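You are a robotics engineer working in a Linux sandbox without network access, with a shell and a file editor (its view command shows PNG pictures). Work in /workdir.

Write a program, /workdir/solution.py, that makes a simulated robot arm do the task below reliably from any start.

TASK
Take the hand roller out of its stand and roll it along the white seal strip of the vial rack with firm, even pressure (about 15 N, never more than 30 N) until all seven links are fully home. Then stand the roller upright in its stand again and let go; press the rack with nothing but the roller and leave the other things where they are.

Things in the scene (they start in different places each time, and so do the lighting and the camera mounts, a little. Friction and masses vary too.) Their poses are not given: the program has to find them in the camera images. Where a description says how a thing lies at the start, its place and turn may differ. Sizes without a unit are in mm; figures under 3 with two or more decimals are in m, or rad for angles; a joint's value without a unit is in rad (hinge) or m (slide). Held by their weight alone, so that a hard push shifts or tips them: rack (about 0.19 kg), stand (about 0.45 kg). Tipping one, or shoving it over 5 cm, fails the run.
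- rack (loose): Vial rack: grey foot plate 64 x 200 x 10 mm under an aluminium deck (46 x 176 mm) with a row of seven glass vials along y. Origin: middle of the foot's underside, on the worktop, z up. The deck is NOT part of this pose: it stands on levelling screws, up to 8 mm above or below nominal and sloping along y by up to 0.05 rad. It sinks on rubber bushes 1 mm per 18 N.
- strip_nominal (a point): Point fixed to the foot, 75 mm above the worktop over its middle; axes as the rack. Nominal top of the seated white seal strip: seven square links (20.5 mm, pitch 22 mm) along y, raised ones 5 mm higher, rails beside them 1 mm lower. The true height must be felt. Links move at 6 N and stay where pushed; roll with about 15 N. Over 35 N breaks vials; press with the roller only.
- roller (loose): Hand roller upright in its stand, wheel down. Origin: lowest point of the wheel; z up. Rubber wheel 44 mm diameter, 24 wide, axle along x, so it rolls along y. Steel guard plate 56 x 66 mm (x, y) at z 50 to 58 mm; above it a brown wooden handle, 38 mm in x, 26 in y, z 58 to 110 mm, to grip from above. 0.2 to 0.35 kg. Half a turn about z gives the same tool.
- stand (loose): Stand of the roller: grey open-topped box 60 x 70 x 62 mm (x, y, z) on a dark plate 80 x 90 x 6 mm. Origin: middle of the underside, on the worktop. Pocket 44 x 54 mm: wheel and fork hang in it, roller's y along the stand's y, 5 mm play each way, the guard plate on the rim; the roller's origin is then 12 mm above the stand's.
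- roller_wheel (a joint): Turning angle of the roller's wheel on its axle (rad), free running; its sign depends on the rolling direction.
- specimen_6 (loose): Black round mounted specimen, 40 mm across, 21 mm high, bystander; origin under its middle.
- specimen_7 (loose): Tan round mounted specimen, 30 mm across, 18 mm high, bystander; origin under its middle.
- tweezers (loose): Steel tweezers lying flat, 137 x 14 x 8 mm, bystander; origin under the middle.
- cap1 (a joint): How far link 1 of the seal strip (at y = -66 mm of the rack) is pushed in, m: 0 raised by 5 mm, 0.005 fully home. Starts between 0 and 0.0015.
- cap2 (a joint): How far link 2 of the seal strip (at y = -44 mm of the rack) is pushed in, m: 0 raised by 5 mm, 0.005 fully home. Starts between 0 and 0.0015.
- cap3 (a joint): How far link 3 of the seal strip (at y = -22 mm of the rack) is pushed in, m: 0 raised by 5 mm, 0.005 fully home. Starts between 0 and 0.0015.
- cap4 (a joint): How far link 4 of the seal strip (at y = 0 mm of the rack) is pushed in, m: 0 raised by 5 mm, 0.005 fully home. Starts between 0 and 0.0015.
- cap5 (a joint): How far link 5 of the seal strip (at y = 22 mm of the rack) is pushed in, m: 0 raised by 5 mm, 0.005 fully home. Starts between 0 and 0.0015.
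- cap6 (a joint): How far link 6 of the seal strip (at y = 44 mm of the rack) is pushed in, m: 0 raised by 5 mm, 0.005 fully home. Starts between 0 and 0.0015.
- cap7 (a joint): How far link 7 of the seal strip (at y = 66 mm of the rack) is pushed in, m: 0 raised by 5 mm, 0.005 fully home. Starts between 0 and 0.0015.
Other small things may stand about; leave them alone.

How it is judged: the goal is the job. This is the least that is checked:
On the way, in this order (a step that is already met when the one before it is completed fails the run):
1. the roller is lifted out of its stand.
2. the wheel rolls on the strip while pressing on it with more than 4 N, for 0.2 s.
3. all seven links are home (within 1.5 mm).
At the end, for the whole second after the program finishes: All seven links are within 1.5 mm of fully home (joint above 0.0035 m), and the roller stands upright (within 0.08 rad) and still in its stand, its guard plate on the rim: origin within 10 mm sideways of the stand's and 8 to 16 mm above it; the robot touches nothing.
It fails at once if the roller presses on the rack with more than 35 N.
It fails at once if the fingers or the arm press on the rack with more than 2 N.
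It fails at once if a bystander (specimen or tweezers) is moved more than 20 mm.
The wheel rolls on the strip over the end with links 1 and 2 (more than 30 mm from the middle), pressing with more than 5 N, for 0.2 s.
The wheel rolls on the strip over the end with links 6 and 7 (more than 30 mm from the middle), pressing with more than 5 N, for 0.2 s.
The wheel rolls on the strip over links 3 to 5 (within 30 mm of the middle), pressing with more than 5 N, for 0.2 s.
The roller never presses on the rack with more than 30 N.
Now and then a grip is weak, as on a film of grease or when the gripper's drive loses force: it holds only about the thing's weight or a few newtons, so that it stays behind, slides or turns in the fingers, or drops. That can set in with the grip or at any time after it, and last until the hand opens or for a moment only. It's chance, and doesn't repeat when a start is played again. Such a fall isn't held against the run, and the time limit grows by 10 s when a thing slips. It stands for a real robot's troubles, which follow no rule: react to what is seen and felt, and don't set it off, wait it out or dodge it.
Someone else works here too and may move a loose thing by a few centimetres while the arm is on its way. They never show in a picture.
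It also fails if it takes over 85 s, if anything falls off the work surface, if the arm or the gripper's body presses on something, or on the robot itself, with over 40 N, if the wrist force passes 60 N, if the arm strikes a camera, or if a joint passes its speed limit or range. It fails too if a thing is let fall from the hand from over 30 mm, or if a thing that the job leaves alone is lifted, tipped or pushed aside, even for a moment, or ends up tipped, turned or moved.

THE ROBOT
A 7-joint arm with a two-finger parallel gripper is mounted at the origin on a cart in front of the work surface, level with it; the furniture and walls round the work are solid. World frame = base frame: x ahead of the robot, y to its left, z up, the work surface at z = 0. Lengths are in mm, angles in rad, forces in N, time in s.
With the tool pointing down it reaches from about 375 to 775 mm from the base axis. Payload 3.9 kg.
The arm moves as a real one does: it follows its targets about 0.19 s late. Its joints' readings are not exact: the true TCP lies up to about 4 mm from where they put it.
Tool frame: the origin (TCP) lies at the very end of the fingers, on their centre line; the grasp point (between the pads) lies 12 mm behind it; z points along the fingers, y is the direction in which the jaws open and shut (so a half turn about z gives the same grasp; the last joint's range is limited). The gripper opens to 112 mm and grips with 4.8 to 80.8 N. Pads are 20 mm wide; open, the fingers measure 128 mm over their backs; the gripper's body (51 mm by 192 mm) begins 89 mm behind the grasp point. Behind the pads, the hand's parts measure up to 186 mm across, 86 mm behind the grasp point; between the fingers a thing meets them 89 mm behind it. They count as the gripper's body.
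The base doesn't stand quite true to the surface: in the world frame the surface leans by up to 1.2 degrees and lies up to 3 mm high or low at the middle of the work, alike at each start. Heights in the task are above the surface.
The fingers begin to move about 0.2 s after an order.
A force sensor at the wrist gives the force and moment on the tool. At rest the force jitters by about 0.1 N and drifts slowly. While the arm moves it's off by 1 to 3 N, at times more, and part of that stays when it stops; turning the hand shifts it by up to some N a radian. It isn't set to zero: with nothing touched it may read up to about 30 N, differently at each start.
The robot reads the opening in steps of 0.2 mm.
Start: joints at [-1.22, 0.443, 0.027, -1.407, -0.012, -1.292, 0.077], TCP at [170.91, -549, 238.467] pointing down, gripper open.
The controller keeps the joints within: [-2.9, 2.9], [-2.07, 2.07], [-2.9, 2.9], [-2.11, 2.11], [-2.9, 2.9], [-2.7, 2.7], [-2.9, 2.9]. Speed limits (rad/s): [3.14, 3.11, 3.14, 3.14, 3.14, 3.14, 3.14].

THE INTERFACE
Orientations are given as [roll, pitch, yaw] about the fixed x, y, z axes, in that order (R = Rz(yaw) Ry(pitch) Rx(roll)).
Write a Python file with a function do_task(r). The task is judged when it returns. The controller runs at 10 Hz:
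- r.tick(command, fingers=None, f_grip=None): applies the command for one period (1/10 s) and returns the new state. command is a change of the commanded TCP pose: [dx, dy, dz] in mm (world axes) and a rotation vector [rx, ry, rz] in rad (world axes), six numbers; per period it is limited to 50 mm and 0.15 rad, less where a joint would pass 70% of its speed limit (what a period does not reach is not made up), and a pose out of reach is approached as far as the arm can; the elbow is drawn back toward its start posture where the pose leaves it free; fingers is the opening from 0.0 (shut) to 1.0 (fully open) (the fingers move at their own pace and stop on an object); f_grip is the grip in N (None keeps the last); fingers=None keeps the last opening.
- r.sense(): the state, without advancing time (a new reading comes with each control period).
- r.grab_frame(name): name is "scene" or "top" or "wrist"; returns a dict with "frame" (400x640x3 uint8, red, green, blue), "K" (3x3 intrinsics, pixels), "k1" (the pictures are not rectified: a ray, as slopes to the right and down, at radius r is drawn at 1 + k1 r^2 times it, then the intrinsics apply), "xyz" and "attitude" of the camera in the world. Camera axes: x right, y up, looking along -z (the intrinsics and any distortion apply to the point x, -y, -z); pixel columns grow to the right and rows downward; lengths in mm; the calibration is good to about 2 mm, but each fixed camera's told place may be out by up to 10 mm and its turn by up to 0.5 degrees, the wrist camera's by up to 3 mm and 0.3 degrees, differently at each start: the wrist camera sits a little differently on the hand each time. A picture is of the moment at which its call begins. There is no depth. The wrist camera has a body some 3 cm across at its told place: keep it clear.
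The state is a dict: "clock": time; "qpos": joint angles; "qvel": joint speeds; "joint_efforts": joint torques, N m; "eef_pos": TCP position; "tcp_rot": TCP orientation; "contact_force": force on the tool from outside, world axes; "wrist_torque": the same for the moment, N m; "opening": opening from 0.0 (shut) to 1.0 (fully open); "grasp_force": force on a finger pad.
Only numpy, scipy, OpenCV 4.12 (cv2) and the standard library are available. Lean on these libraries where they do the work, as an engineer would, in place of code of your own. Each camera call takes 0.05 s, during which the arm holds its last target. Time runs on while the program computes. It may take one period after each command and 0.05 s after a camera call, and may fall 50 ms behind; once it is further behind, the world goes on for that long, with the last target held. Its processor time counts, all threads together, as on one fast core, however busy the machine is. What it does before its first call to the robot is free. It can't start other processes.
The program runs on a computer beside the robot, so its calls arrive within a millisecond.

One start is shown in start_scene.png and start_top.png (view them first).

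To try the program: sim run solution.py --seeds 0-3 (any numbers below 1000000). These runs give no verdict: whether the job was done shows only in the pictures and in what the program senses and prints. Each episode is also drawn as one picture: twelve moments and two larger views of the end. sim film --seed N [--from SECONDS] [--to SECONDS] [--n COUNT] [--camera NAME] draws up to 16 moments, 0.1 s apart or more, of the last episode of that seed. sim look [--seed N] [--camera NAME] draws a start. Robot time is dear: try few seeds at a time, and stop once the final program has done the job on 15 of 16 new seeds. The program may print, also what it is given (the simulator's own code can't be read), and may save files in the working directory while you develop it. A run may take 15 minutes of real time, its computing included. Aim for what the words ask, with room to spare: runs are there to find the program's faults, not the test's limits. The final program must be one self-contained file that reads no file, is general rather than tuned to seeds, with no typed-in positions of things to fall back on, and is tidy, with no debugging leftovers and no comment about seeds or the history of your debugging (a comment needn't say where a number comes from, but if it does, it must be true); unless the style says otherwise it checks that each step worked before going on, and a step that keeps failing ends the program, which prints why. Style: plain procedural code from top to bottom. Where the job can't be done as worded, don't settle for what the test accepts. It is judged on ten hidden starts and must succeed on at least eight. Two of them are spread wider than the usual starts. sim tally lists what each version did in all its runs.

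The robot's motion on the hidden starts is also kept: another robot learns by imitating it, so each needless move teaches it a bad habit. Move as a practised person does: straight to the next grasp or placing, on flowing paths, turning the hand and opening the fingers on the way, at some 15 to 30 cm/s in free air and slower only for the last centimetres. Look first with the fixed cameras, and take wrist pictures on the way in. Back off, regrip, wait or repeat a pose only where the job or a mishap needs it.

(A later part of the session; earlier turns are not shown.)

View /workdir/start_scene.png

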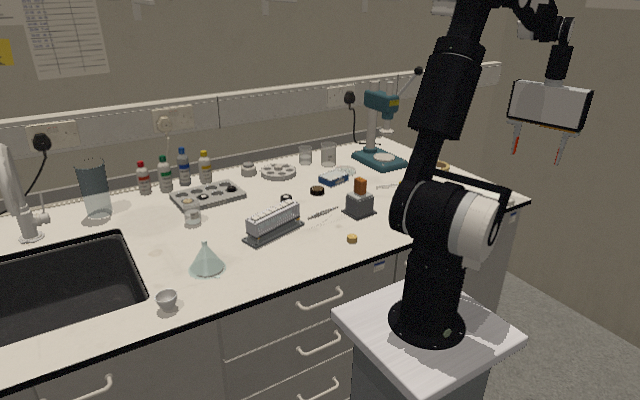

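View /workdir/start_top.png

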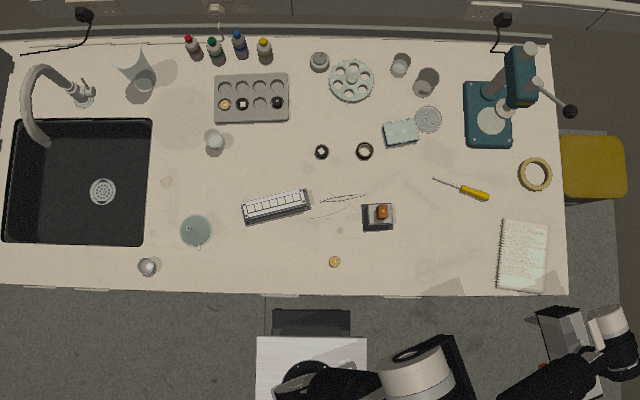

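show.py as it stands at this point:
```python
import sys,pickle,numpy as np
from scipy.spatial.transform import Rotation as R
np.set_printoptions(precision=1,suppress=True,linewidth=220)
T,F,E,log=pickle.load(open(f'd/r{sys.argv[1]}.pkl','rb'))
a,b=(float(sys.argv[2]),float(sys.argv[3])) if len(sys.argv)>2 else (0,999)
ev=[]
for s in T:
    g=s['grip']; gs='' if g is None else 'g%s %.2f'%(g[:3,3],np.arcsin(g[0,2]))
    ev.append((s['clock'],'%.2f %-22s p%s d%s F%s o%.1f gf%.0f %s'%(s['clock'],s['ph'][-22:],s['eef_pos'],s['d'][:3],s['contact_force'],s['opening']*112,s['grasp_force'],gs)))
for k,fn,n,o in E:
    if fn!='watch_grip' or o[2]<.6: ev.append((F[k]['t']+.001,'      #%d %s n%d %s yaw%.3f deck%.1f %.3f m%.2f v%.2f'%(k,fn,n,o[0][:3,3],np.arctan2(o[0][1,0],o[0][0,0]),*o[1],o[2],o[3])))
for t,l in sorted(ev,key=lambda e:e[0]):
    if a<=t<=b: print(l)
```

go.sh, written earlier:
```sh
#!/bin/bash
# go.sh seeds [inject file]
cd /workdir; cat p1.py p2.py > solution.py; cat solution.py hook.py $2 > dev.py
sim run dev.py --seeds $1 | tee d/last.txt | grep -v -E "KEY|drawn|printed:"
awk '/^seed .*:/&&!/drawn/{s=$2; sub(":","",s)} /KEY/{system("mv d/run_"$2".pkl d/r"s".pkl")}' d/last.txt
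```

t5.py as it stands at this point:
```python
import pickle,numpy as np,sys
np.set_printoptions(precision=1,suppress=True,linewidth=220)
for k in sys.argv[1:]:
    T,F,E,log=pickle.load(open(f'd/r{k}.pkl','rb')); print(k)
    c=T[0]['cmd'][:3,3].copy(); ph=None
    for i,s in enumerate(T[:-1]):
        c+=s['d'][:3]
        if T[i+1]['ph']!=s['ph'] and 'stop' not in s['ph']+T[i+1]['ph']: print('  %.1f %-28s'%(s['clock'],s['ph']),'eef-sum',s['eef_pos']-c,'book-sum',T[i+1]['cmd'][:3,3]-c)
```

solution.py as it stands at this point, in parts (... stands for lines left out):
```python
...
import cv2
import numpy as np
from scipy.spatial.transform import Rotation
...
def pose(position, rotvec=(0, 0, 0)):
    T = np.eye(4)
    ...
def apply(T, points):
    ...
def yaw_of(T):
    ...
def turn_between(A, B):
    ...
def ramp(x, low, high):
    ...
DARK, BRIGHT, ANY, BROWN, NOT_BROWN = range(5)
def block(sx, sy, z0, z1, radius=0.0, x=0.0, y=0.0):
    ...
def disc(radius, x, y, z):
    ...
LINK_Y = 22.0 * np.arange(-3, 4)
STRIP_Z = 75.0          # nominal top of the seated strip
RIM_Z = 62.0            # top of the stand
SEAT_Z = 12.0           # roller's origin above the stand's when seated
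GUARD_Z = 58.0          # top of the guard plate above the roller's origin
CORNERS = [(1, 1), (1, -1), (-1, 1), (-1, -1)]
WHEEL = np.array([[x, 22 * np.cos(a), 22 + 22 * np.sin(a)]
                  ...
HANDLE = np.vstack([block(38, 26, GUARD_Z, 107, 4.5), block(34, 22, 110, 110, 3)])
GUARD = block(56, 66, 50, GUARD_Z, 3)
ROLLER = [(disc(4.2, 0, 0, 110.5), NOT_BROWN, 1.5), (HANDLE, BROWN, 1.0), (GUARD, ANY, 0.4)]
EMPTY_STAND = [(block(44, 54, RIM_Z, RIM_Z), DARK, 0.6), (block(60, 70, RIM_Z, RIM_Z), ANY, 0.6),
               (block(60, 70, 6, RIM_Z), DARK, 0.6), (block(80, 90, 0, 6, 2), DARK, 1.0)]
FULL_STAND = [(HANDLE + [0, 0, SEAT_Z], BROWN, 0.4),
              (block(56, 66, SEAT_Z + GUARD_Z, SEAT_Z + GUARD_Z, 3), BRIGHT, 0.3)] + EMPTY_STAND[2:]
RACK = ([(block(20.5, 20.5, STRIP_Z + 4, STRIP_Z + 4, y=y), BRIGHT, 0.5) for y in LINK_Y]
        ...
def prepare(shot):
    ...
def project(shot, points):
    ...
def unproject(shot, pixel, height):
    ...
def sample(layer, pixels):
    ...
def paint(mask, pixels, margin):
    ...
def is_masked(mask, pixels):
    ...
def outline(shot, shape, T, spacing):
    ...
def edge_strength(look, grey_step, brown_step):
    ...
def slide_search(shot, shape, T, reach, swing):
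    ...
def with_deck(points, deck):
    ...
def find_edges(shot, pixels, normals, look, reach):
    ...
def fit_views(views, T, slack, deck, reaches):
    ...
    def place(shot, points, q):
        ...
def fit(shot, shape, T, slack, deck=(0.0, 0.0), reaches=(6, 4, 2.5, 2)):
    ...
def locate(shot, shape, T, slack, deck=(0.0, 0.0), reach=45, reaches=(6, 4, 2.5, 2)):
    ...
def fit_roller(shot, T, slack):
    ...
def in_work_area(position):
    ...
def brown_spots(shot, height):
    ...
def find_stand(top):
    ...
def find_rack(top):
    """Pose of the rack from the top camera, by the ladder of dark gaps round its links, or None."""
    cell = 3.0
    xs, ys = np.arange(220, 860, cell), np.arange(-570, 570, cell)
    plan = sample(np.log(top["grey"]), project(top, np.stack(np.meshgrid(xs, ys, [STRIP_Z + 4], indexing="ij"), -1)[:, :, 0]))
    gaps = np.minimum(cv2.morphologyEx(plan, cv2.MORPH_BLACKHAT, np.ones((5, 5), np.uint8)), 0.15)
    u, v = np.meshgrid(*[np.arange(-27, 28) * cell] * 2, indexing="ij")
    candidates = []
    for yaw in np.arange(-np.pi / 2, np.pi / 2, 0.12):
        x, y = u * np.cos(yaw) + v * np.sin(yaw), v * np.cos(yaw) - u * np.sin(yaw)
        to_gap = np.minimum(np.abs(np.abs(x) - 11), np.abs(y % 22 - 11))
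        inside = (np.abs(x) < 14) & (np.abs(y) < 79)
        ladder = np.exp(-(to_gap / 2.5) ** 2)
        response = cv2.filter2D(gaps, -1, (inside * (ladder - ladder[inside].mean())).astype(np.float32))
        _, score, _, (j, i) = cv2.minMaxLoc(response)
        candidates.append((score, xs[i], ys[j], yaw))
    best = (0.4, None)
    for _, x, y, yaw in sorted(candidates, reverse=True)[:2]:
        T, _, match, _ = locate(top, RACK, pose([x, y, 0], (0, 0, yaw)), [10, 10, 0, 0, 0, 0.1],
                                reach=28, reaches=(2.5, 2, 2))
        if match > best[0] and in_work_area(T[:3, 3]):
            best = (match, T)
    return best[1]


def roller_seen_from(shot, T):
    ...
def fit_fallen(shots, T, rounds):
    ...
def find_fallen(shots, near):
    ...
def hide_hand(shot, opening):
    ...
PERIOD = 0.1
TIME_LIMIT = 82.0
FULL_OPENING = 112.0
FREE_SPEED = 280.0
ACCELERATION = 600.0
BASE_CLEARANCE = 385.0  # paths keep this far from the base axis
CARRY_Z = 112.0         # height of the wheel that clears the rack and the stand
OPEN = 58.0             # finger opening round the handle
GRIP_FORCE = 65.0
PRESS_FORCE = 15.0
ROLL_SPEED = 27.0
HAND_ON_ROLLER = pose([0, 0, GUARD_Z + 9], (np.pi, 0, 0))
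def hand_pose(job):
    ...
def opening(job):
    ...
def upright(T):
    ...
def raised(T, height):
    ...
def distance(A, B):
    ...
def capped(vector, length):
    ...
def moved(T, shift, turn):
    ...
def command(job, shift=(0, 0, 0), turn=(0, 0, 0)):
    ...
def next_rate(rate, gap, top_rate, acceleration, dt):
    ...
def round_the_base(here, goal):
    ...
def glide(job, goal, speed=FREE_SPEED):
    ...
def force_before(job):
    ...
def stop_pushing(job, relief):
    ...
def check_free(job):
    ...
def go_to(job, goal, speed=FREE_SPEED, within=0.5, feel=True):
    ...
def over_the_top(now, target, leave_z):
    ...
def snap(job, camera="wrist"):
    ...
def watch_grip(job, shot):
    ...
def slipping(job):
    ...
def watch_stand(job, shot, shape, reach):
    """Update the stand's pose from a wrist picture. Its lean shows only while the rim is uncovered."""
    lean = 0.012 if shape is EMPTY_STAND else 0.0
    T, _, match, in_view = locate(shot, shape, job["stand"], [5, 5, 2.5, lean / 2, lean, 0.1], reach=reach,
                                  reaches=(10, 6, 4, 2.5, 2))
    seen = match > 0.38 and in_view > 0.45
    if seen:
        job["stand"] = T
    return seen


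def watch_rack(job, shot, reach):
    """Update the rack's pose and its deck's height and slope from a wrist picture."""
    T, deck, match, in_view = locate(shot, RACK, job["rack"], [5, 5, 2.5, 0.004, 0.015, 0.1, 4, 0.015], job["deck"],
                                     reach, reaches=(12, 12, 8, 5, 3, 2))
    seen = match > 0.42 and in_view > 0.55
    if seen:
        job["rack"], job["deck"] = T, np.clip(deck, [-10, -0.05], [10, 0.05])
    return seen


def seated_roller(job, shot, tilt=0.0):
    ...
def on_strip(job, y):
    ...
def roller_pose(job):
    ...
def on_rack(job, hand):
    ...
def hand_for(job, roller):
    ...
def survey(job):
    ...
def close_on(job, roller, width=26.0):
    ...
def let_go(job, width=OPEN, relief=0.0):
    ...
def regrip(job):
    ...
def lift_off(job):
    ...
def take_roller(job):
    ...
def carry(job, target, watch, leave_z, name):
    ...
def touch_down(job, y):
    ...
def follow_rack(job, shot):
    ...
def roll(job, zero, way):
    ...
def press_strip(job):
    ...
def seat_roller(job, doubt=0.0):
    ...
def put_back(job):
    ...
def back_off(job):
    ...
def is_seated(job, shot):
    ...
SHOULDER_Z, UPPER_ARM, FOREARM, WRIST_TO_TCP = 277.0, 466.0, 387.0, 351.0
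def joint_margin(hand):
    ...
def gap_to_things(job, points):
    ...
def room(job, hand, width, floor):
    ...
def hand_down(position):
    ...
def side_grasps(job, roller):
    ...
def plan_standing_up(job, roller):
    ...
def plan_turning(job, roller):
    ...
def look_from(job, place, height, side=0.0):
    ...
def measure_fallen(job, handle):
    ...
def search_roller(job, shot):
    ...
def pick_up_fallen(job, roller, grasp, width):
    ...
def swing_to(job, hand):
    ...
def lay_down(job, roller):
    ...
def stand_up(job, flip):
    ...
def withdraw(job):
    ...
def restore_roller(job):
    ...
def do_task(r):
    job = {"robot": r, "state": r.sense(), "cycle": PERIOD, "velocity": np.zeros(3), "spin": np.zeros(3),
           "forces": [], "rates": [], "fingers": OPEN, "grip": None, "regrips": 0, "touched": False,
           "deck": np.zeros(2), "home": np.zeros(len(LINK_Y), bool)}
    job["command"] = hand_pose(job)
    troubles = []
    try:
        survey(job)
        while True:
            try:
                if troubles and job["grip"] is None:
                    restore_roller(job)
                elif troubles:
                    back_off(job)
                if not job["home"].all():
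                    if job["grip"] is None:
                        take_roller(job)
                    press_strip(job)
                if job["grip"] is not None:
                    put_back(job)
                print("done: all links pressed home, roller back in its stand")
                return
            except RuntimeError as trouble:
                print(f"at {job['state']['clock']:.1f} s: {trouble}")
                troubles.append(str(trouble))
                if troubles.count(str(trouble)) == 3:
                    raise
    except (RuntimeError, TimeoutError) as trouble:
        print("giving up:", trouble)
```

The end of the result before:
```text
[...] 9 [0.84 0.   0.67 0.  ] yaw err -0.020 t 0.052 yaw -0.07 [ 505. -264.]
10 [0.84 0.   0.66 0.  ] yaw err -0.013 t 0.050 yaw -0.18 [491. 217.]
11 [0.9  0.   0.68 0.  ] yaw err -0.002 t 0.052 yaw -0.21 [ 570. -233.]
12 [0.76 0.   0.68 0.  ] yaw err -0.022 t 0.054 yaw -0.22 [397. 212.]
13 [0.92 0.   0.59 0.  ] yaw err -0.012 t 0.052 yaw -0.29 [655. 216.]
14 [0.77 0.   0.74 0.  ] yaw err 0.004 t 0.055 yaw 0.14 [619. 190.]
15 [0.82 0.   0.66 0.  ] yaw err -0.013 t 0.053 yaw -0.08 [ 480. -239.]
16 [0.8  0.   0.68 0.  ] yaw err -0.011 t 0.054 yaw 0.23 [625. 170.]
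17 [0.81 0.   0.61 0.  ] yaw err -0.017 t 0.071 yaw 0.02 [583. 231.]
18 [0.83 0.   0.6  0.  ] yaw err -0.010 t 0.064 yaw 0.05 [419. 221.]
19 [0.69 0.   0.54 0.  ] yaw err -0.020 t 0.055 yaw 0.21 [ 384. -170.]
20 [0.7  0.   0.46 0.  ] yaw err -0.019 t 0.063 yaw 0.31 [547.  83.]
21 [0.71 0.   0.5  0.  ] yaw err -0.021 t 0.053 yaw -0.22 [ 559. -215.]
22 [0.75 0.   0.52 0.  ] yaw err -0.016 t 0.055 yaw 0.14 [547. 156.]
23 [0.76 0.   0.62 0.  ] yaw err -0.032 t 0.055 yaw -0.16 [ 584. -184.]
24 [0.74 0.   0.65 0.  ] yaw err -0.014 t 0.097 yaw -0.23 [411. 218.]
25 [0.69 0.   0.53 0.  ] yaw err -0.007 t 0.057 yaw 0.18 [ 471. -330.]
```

```bash
cd /workdir && cat > t12.py <<'E'
import pickle,numpy as np,time
exec(open('p1.py').read()+open('p2.py').read())
for k in range(2,26):
    T,F,E,log=pickle.load(open(f'd/r{k}.pkl','rb'))
    S=find_stand(prepare(dict(F[0]))); line=''
    for f in [f for f in F if f['name']=='wrist'][:4]:
        s=min(T,key=lambda s:abs(s['clock']-f['t']))
        if s['grip'] is not None: break
        shot=prepare(dict(f)); shot['hand']=hand_pose({'state':s}); shot['hidden'][296:]=1; hide_hand(shot,s['opening']*112)
        o=[]
        for q in (0,np.pi/2):
            t=time.process_time()
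            G,_,m,v=locate(shot,FULL_STAND,S@pose([0,0,0],(0,0,q)),[5,5,2.5,0,0,.1],reach=70,reaches=(10,6,4,2.5,2)); dt=time.process_time()-t
            o+=[m,v,fit_roller(shot,G@pose([0,0,12]),[4,4,.5,0,0,.03])[1]]
        line+=' | %.2f/%.2f v%.1f h%.2f/%.2f'%(o[0],o[3],o[1],o[2],o[5])
    print(k,line,'%.3f'%dt)
E
python3 t12.py
```

```text
2  | 0.60/0.43 v1.0 h0.44/0.32 | 0.60/0.40 v1.0 h0.54/0.32 | 0.59/0.45 v1.0 h0.64/0.34 | 0.53/0.37 v1.0 h0.51/0.24 0.094
3  | 0.60/0.35 v1.0 h0.78/0.44 | 0.64/0.41 v1.0 h0.62/0.35 | 0.55/0.43 v1.0 h0.54/0.33 | 0.57/0.47 v1.0 h0.68/0.23 0.079
4  | 0.76/0.52 v1.0 h0.47/0.21 | 0.65/0.49 v1.0 h0.53/0.32 | 0.59/0.45 v1.0 h0.41/0.27 | 0.58/0.41 v1.0 h0.63/0.26 0.067
5  | 0.64/0.41 v1.0 h0.91/0.44 | 0.64/0.40 v1.0 h0.48/0.33 | 0.67/0.52 v1.0 h0.49/0.30 | 0.74/0.58 v1.0 h0.43/0.23 0.068
6  | 0.67/0.53 v1.0 h0.85/0.67 | 0.62/0.42 v1.0 h0.41/0.31 | 0.60/0.42 v1.0 h0.57/0.28 | 0.65/0.41 v1.0 h0.72/0.28 0.086
7  | 0.64/0.45 v1.0 h0.61/0.40 | 0.65/0.51 v1.0 h0.46/0.38 | 0.62/0.44 v1.0 h0.65/0.21 | 0.53/0.43 v1.0 h0.98/0.29 0.048
8  | 0.59/0.35 v1.0 h0.54/0.32 | 0.58/0.45 v1.0 h0.58/0.15 | 0.59/0.43 v1.0 h0.26/0.23 | 0.56/0.33 v1.0 h0.79/0.23 0.048
9  | 0.61/0.48 v1.0 h0.40/0.25 | 0.57/0.39 v1.0 h0.47/0.25 | 0.62/0.54 v1.0 h0.59/0.22 | 0.53/0.36 v1.0 h0.64/0.27 0.050
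10  | 0.55/0.44 v1.0 h0.59/0.17 | 0.53/0.36 v1.0 h0.46/0.34 | 0.58/0.41 v1.0 h0.77/0.32 | 0.57/0.39 v1.0 h0.74/0.31 0.065
11  | 0.65/0.48 v1.0 h0.36/0.24 | 0.54/0.37 v1.0 h0.38/0.23 | 0.48/0.40 v1.0 h0.42/0.28 | 0.66/0.46 v1.0 h0.69/0.27 0.053
12  | 0.70/0.49 v1.0 h0.50/0.30 | 0.71/0.52 v1.0 h0.42/0.32 | 0.78/0.65 v0.9 h0.52/0.19 | 0.63/0.50 v0.9 h0.65/0.27 0.049
13  | 0.62/0.40 v1.0 h0.62/0.33 | 0.62/0.37 v1.0 h0.50/0.31 | 0.58/0.52 v1.0 h0.73/0.25 | 0.59/0.31 v1.0 h0.75/0.31 0.049
14  | 0.56/0.40 v1.0 h0.37/0.15 | 0.51/0.44 v1.0 h0.58/0.15 | 0.52/0.39 v1.0 h0.62/0.29 | 0.53/0.36 v0.9 h0.72/0.25 0.055
15  | 0.53/0.46 v1.0 h0.33/0.16 | 0.55/0.30 v1.0 h0.43/0.23 | 0.59/0.51 v1.0 h0.45/0.24 | 0.62/0.47 v1.0 h0.43/0.39 0.073
16  | 0.72/0.42 v1.0 h0.44/0.31 | 0.63/0.44 v1.0 h0.51/0.29 | 0.65/0.58 v1.0 h0.72/0.15 | 0.69/0.43 v1.0 h0.70/0.37 0.048
17  | 0.49/0.40 v1.0 h0.69/0.32 | 0.54/0.41 v1.0 h0.66/0.15 | 0.68/0.44 v1.0 h0.96/0.27 | 0.62/0.42 v1.0 h0.73/0.26 0.040
18  | 0.56/0.31 v1.0 h0.40/0.34 | 0.54/0.32 v1.0 h0.46/0.34 | 0.57/0.41 v1.0 h0.76/0.34 | 0.55/0.39 v1.0 h0.62/0.25 0.048
19  | 0.57/0.39 v1.0 h0.30/0.20 | 0.56/0.34 v1.0 h0.27/0.26 | 0.55/0.44 v1.0 h0.39/0.29 | 0.59/0.32 v1.0 h0.55/0.27 0.050
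20  | 0.61/0.44 v1.0 h0.58/0.34 | 0.53/0.46 v1.0 h0.49/0.25 | 0.61/0.43 v1.0 h0.66/0.27 | 0.50/0.30 v1.0 h0.75/0.32 0.050
21  | 0.67/0.46 v1.0 h0.65/0.21 | 0.70/0.45 v1.0 h0.60/0.28 | 0.67/0.59 v1.0 h0.93/0.22 | 0.63/0.41 v1.0 h0.80/0.30 0.051
22  | 0.64/0.46 v1.0 h0.50/0.31 | 0.63/0.41 v1.0 h0.47/0.26 | 0.59/0.49 v1.0 h0.56/0.25 | 0.60/0.40 v1.0 h0.78/0.26 0.051
23  | 0.59/0.31 v1.0 h0.70/0.19 | 0.53/0.46 v1.0 h0.81/0.16 | 0.64/0.47 v1.0 h1.00/0.24 | 0.57/0.45 v1.0 h0.88/0.24 0.049
24  | 0.73/0.51 v1.0 h0.47/0.30 | 0.71/0.63 v1.0 h0.45/0.30 | 0.62/0.44 v1.0 h0.58/0.37 | 0.72/0.45 v0.9 h0.58/0.28 0.051
25  | 0.60/0.47 v1.0 h0.57/0.21 | 0.51/0.44 v1.0 h0.70/0.31 | 0.45/0.39 v1.0 h0.91/0.33 | 0.51/0.33 v1.0 h0.82/0.26 0.049
```

```bash
cd /workdir && python3 - <<'E'
s=open('p2.py').read()
old=s[s.index('    T, _, match, in_view = locate(shot, shape, job["stand"]'):s.index('def watch_rack')]
new='''    slack, reaches = [5, 5, 2.5, lean / 2, lean, 0.1], (10, 6, 4, 2.5, 2)
    found = [locate(shot, shape, job["stand"], slack, reach=reach, reaches=reaches)]
    if not job["stand_seen"]:                   # the top camera hardly tells its long side from its short one
        turned = upright(found[0][0] @ pose([0, 0, 0], (0, 0, np.pi / 2)))
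        found.append(fit(shot, shape, turned, slack, reaches=reaches))
    T, _, match, in_view = max(found, key=lambda result: result[2])
    seen = match > 0.38 and in_view > 0.45
    if seen:
        job["stand"], job["stand_seen"] = T, True
    return seen


'''
s=s.replace(old,new)
s=s.replace('''"forces": [], "rates": [], "fingers": OPEN, "grip": None, "regrips": 0, "touched": False,
           "deck": np.zeros(2), "home": np.zeros(len(LINK_Y), bool)}''','''"forces": [], "rates": [], "fingers": OPEN, "grip": None, "regrips": 0, "stand_seen": False,
           "touched": False, "deck": np.zeros(2), "home": np.zeros(len(LINK_Y), bool)}''')
open('p2.py','w').write(s)
E
cat > t12.py <<'E'
import pickle,numpy as np,time
exec(open('p1.py').read()+open('p2.py').read())
for k in range(2,26):
    T,F,E,log=pickle.load(open(f'd/r{k}.pkl','rb'))
    S=find_stand(prepare(dict(F[0]))); line=''
    for f in [f for f in F if f['name']=='wrist'][:1]:
        s=min(T,key=lambda s:abs(s['clock']-f['t']))
        for q in (0,np.pi/2):
            shot=prepare(dict(f)); shot['hand']=hand_pose({'state':s}); shot['hidden'][296:]=1; hide_hand(shot,s['opening']*112)
            j={'stand':upright(S@pose([0,0,0],(0,0,q))),'stand_seen':False}; t=time.process_time()
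            ok=watch_stand(j,shot,FULL_STAND,70)
            line+=' | %s %.2f t%.3f'%(ok,yaw_of(j['stand'])-yaw_of(upright(S)),time.process_time()-t)
    print(k,line)
E
python3 t12.py; ./go.sh 23 inj_stay.py; python3 show.py 23 15 24 | grep -E "lift_off|regrip|set_back"
```

```text
2  | True 0.02 t0.136 | True 0.02 t0.114
3  | True 0.02 t0.100 | True 0.02 t0.115
4  | True 0.03 t0.097 | True 0.03 t0.089
5  | True 0.02 t0.054 | True 0.02 t0.065
6  | True 0.00 t0.056 | True 0.00 t0.060
7  | True 0.02 t0.059 | True 0.02 t0.063
8  | True 0.02 t0.069 | True 0.01 t0.069
9  | True 0.03 t0.084 | True 0.03 t0.095
10  | True 0.01 t0.078 | True 0.01 t0.063
11  | True 0.02 t0.064 | True 0.02 t0.069
12  | True 0.02 t0.056 | True 0.02 t0.066
13  | True 0.02 t0.068 | True 0.02 t0.067
14  | True 0.00 t0.056 | True 0.00 t0.073
15  | True 0.03 t0.079 | True 0.04 t0.065
16  | True 0.02 t0.069 | True 0.02 t0.057
17  | True 0.01 t0.053 | True 0.02 t0.054
18  | True 0.01 t0.053 | True 0.02 t0.060
19  | True 0.03 t0.056 | True 0.03 t0.062
20  | True 0.02 t0.105 | True 0.02 t0.093
21  | True 0.03 t0.090 | True 0.03 t0.105
22  | True 0.02 t0.077 | True 0.02 t0.069
23  | True 0.04 t0.117 | True 0.04 t0.098
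24  | True 0.02 t0.113 | True 0.02 t0.097
25  | True 0.02 t0.113 | True 0.01 t0.097
seed 23: ran (28.08 s, 0.28 s of it while the program computed)
  peaks (forces smoothed over 0.04 s; joint_speed as a share of its limit): {'wrist_N': 14.43, 'joint_speed': 0.2}; upsets: ['rack was moved 27 mm at 7.7 s']
    at 4.4 s: the grip is weak or slipping, gripping again
    at 18.7 s: the grip is weak or slipping, gripping again
    done: all links pressed home, roller back in its stand
1 run
16.13 put_back/lift_off      p[438.8 367.4 134.4] d[0.  0.  5.5] F[-12.7   6.4   9.4] o25.6 gf65 g[-0.6  1.  67.9] -0.01
16.23 put_back/lift_off      p[438.4 369.1 135.6] d[0.  0.  5.5] F[-10.2   7.5  -2.3] o25.6 gf65 g[-0.6  1.  67.9] -0.01
16.33 put_back/lift_off      p[437.2 369.6 137.7] d[0.  0.  5.5] F[-10.7   7.2  -1.1] o26.5 gf65 g[-0.6  1.  67.9] -0.01
16.43 put_back/lift_off      p[436.3 370.5 140.7] d[0.  0.  5.5] F[-11.1   7.   -1.8] o26.5 gf65 g[-0.6  1.  67.9] -0.01
16.63 back/lift_off/set_back p[437.1 371.6 151.8] d[ 0.   0.  -7.7] F[-11.1   7.4  -0.7] o26.5 gf65 g[ 1.4  1.1 74.9] -0.03
16.78 back/lift_off/set_back p[437.4 371.8 152.3] d[ 0.  0. -1.] F[-10.5   6.5  -1.5] o26.5 gf65 g[ 0.3  1.3 85.3] -0.02
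16.93 back/lift_off/set_back p[438.  373.3 151.5] d[ 0.  0. -1.] F[-11.3   7.2   1.1] o26.5 gf65 g[-0.1  1.3 87.6] -0.02
17.08 back/lift_off/set_back p[437.4 373.2 150.2] d[ 0.  0. -1.] F[-11.    6.9   0.8] o26.5 gf65 g[-1.   1.3 87.3] -0.01
17.23 back/lift_off/set_back p[437.  373.1 147.8] d[ 0.  0. -1.] F[-10.9   7.3  -0.1] o26.5 gf65 g[-0.2  1.5 86.8] -0.03
17.38 back/lift_off/set_back p[436.5 372.9 145.1] d[ 0.  0. -1.] F[-10.7   7.2  -1. ] o26.5 gf65 g[ 0.5  1.4 84.5] -0.03
17.53 back/lift_off/set_back p[436.3 373.  143.7] d[ 0.  0. -1.] F[-10.9   7.1   0. ] o26.5 gf65 g[ 1.   1.3 81.9] -0.03
17.68 back/lift_off/set_back p[436.8 372.2 142.5] d[ 0.  0. -1.] F[-11.1   7.1  -0.9] o26.5 gf65 g[ 1.4  1.3 80.4] -0.04
17.83 back/lift_off/set_back p[437.1 371.8 141.6] d[ 0.  0. -1.] F[-11.4   7.4  -0.5] o26.5 gf65 g[ 0.8  1.1 79.1] -0.03
17.98 back/lift_off/set_back p[437.3 371.6 140.6] d[ 0.  0. -1.] F[-11.3   7.2  -1. ] o26.5 gf65 g[ 0.3  1.  77.3] -0.02
18.13 back/lift_off/set_back p[437.4 371.5 139.7] d[ 0.  0. -1.] F[-11.    7.3  -0.8] o26.5 gf65 g[ 0.3  1.  77.3] -0.02
18.28 back/lift_off/set_back p[437.5 371.4 138.7] d[ 0.  0. -1.] F[-11.    7.1  -1.3] o26.5 gf65 g[ 0.   0.8 75. ] -0.03
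18.43 back/lift_off/set_back p[437.4 371.5 137.6] d[ 0.  0. -1.] F[-11.2   7.3  -1.2] o26.5 gf65 g[ 0.1  0.8 72.7] -0.02
18.58 back/lift_off/set_back p[437.2 371.7 136.6] d[ 0.  0. -1.] F[-11.    7.2  -0.9] o26.5 gf65 g[ 0.1  0.9 70.9] -0.02
18.73 back/lift_off/set_back p[437.2 371.7 135.6] d[ 0.  0. -0.] F[-11.1   7.2  -0.9] o26.5 gf65 g[ 0.5  1.1 69.5] -0.02
18.83 ff/regrip/stop_pushing p[437.1 371.7 135.3] d[ 0.1 -0.4  1.1] F[-11.    7.3  -0.9] o26.5 gf65 g[ 0.5  1.1 69.5] -0.02
18.93 lift_off/regrip/let_go p[437.1 371.6 135.3] d[0. 0. 0.] F[-10.9   7.2  -1. ] o26.5 gf0 
19.03 lift_off/regrip/let_go p[437.2 371.5 135.4] d[0. 0. 0.] F[-11.2   7.2  -1. ] o26.5 gf0 
19.13 lift_off/regrip/let_go p[437.3 371.4 135.4] d[0. 0. 0.] F[-10.8   7.1  -0.9] o31.7 gf0 
19.23 lift_off/regrip/let_go p[437.3 371.2 135.4] d[0. 0. 0.] F[-10.8   7.1  -0.9] o32.9 gf0 
19.33 t_back/lift_off/regrip p[437.4 371.1 135.4] d[ 0.2 -1.  -2. ] F[-10.9   7.3  -1.1] o32.9 gf0 
19.43 ft_off/regrip/close_on p[437.3 370.7 135.5] d[0. 0. 0.] F[-10.9   7.2  -0.5] o32.9 gf0 
19.53 ft_off/regrip/close_on p[437.1 370.4 135. ] d[0. 0. 0.] F[-10.8   7.   -0.9] o32.9 gf0 
19.63 ft_off/regrip/close_on p[437.2 370.4 134.8] d[0. 0. 0.] F[-10.8   7.1  -0.5] o25.8 gf64 
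19.78 put_back/lift_off      p[437.2 370.4 134.7] d[0.  0.  8.2] F[-11.1   7.1   0.1] o25.6 gf65 g[-0.1  0.5 67.5] -0.01
19.88 put_back/lift_off      p[436.8 370.  134.7] d[0.  0.  5.5] F[-9.6  7.8 -0.6] o25.6 gf65 g[-0.1  0.5 67.5] -0.01
19.98 put_back/lift_off      p[435.1 368.3 137.3] d[0.  0.  5.5] F[-10.6   6.9  -4.1] o25.6 gf65 g[-0.1  0.5 67.5] -0.01
20.08 put_back/lift_off      p[435.9 369.1 144.3] d[0.  0.  5.5] F[-11.5   7.7  -4.7] o25.6 gf65 g[-0.1  0.5 67.5] -0.01
```

```bash
cd /workdir && python3 - <<'E'
s=open('p1.py').read()
s=s.replace('''    plan = sample(np.log(top["grey"]), project(top, np.stack(np.meshgrid(xs, ys, [STRIP_Z + 4], indexing="ij"), -1)[:, :, 0]))
''','''    grid = np.stack(np.meshgrid(xs, ys, [STRIP_Z + 4], indexing="ij"), -1)[:, :, 0]
    plan = sample(np.log(top["grey"]), project(top, grid))
''')
open('p1.py','w').write(s)
E
cat p1.py p2.py > solution.py; awk 'length>120{print FNR": "length}' solution.py; python3 -m pyflakes solution.py; python3 - <<'E'
import ast,re
s=open('/workdir/solution.py').read(); t=ast.parse(s)
for n in t.body:
    names=[n.name] if isinstance(n,ast.FunctionDef) else [x.id for a in getattr(n,'targets',[]) for x in ast.walk(a) if isinstance(x,ast.Name)]
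    for m in names:
        if len(re.findall(r'\b'+m+r'\b',s))<2: print('unused',m)
E
wc -l solution.py; sim run solution.py --seeds 100-103
```

```text
unused do_task
1141 solution.py
seed 100: ran (19.69 s, 0.14 s of it while the program computed)
  peaks (forces smoothed over 0.04 s; joint_speed as a share of its limit): {'wrist_N': 15.46, 'joint_speed': 0.32}
  printed:
    done: all links pressed home, roller back in its stand
seed 101: ran (22.9 s, 0.15 s of it while the program computed)
  peaks (forces smoothed over 0.04 s; joint_speed as a share of its limit): {'wrist_N': 19.12, 'joint_speed': 0.2}
  printed:
    done: all links pressed home, roller back in its stand
seed 102: ran (20.14 s, 0.14 s of it while the program computed)
  peaks (forces smoothed over 0.04 s; joint_speed as a share of its limit): {'wrist_N': 15.01, 'joint_speed': 0.28}; upsets: ['rack was moved 26 mm at 4.8 s']
  printed:
    done: all links pressed home, roller back in its stand
seed 103: ran (21.09 s, 0.14 s of it while the program computed)
  peaks (forces smoothed over 0.04 s; joint_speed as a share of its limit): {'wrist_N': 16.41, 'joint_speed': 0.45}; upsets: ['rack was moved 18 mm at 1.8 s']
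  printed:
    done: all links pressed home, roller back in its stand
seed 100 drawn, picture: /workdir/pics/film_59_100.png
seed 101 drawn, picture: /workdir/pics/film_59_101.png
seed 102 drawn, picture: /workdir/pics/film_59_102.png
seed 103 drawn, picture: /workdir/pics/film_59_103.png
4 run
```

View /workdir/pics/film_59_101.png

View /workdir/pics/film_59_102.png

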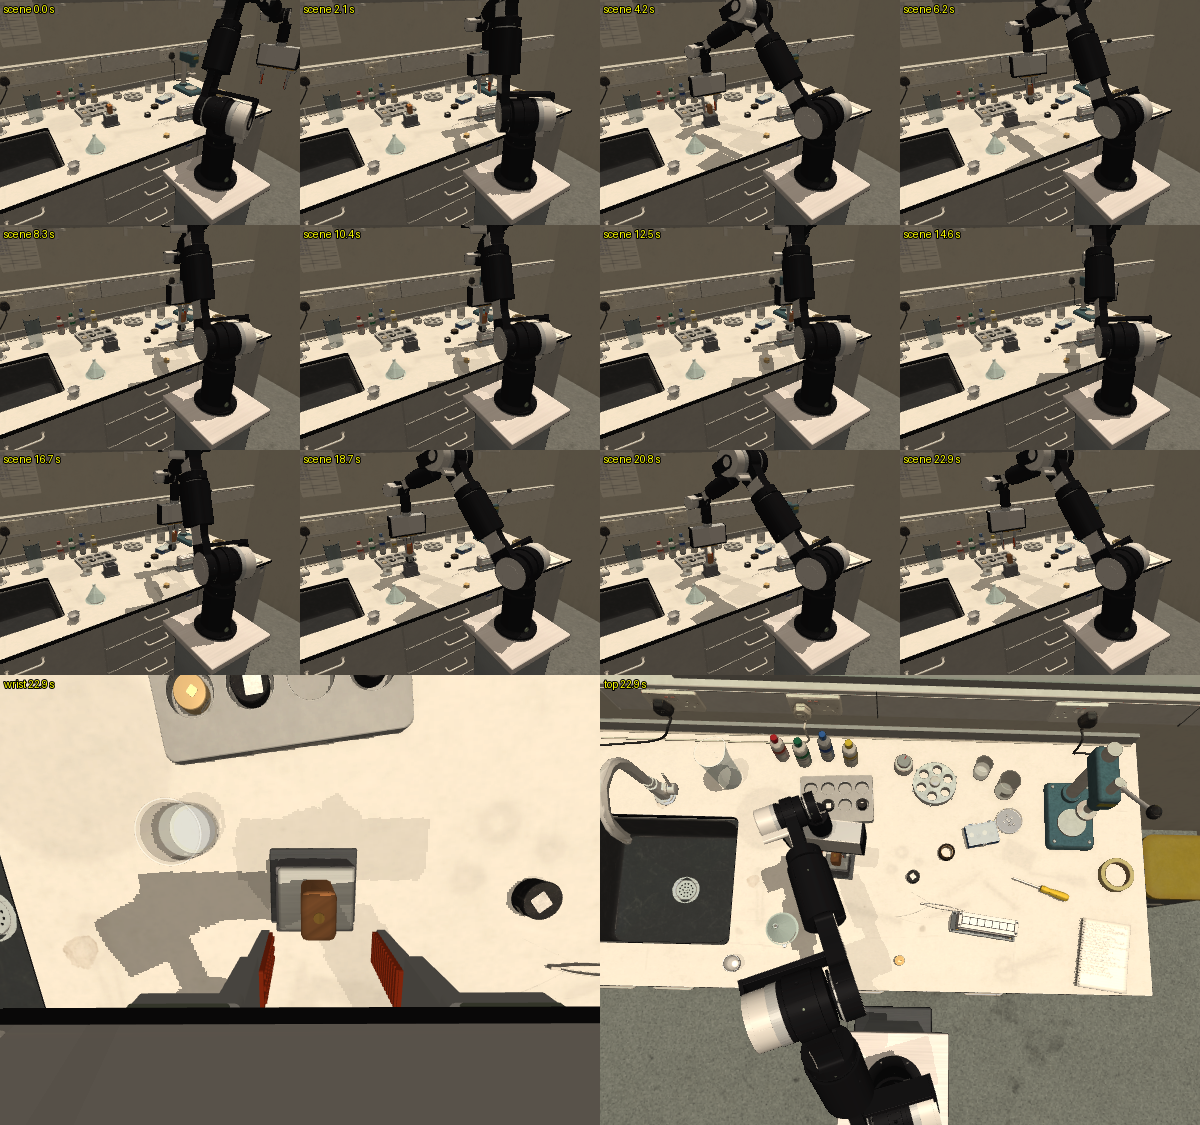

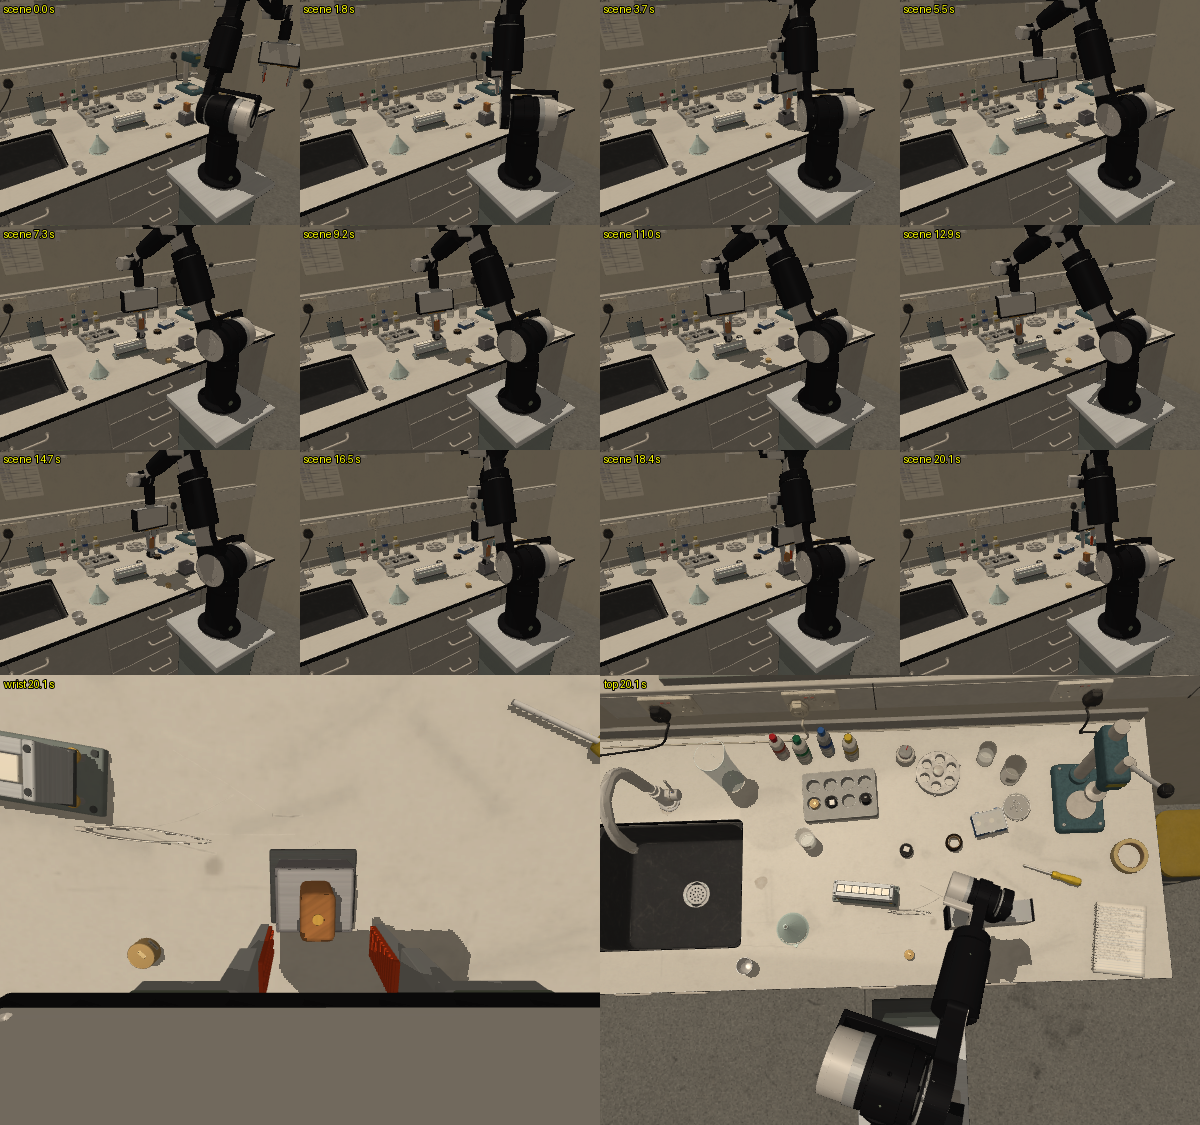

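```bash
cd /workdir && sim run solution.py --seeds 104-109 | grep -v drawn; sim film --seed 102 --from 6 --to 14.7 --n 6 --camera wrist
```

```text
seed 104: ran (20.2 s, 0.15 s of it while the program computed)
  peaks (forces smoothed over 0.04 s; joint_speed as a share of its limit): {'wrist_N': 14.01, 'joint_speed': 0.22}
  printed:
    done: all links pressed home, roller back in its stand
seed 105: ran (21.3 s, 0.15 s of it while the program computed)
  peaks (forces smoothed over 0.04 s; joint_speed as a share of its limit): {'wrist_N': 24.17, 'joint_speed': 0.25}; upsets: ['rack was moved 29 mm at 5.5 s']
  printed:
    done: all links pressed home, roller back in its stand
seed 106: ran (27.2 s, 0.15 s of it while the program computed)
  peaks (forces smoothed over 0.04 s; joint_speed as a share of its limit): {'wrist_N': 18.81, 'joint_speed': 0.18}
  printed:
    at 9.6 s: the grip is weak or slipping, gripping again
    at 11.3 s: the grip is weak or slipping, gripping again
    at 12.5 s: the grip is weak or slipping, gripping again
    done: all links pressed home, roller back in its stand
seed 107: ran (20.38 s, 0.13 s of it while the program computed)
  peaks (forces smoothed over 0.04 s; joint_speed as a share of its limit): {'wrist_N': 15.57, 'joint_speed': 0.4}
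  printed:
    done: all links pressed home, roller back in its stand
seed 108: ran (21.23 s, 0.13 s of it while the program computed)
  peaks (forces smoothed over 0.04 s; joint_speed as a share of its limit): {'wrist_N': 16.28, 'joint_speed': 0.36}; upsets: ['rack was moved 27 mm at 4.8 s']
  printed:
    done: all links pressed home, roller back in its stand
seed 109: ran (21.64 s, 0.14 s of it while the program computed)
  peaks (forces smoothed over 0.04 s; joint_speed as a share of its limit): {'wrist_N': 19.53, 'joint_speed': 0.23}
  printed:
    done: all links pressed home, roller back in its stand
6 run
picture: /workdir/pics/part_3_102.png
```

View /workdir/pics/part_3_102.png

```bash
cd /workdir && sim film --seed 106 --from 8.8 --to 14.8 --n 16 --camera wrist; ls pics | grep -E "10[4-9]"
```

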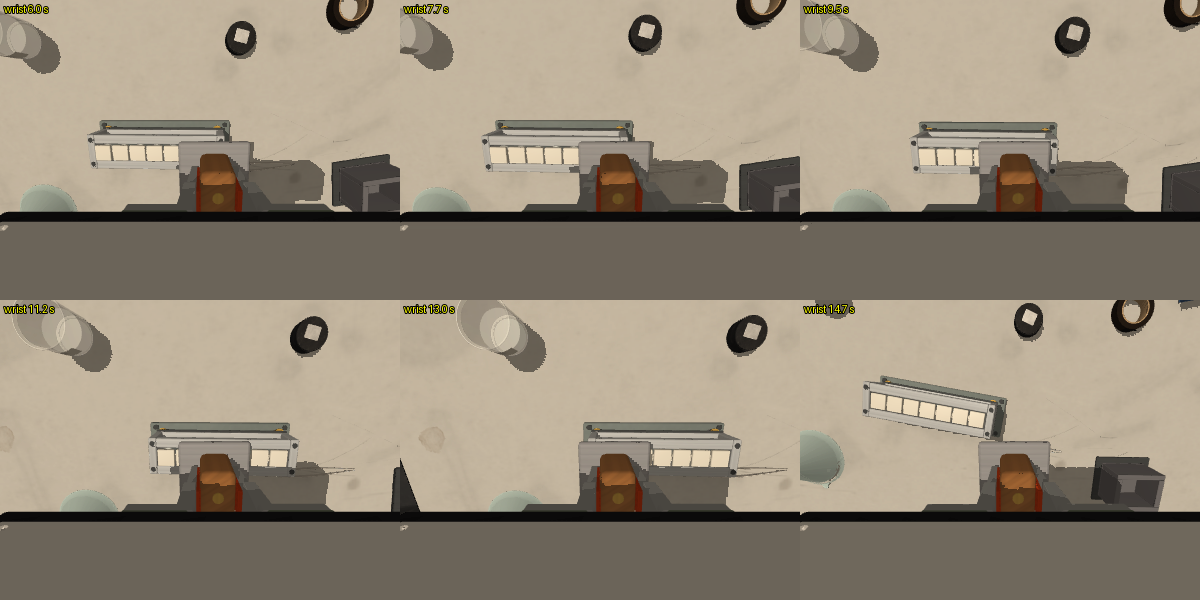

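```text
picture: /workdir/pics/part_4_106.png
film_65_104.png
film_65_105.png
film_65_106.png
film_65_107.png
film_65_108.png
film_65_109.png
part_4_106.png
```

View /workdir/pics/part_4_106.png

View /workdir/pics/film_65_106.png

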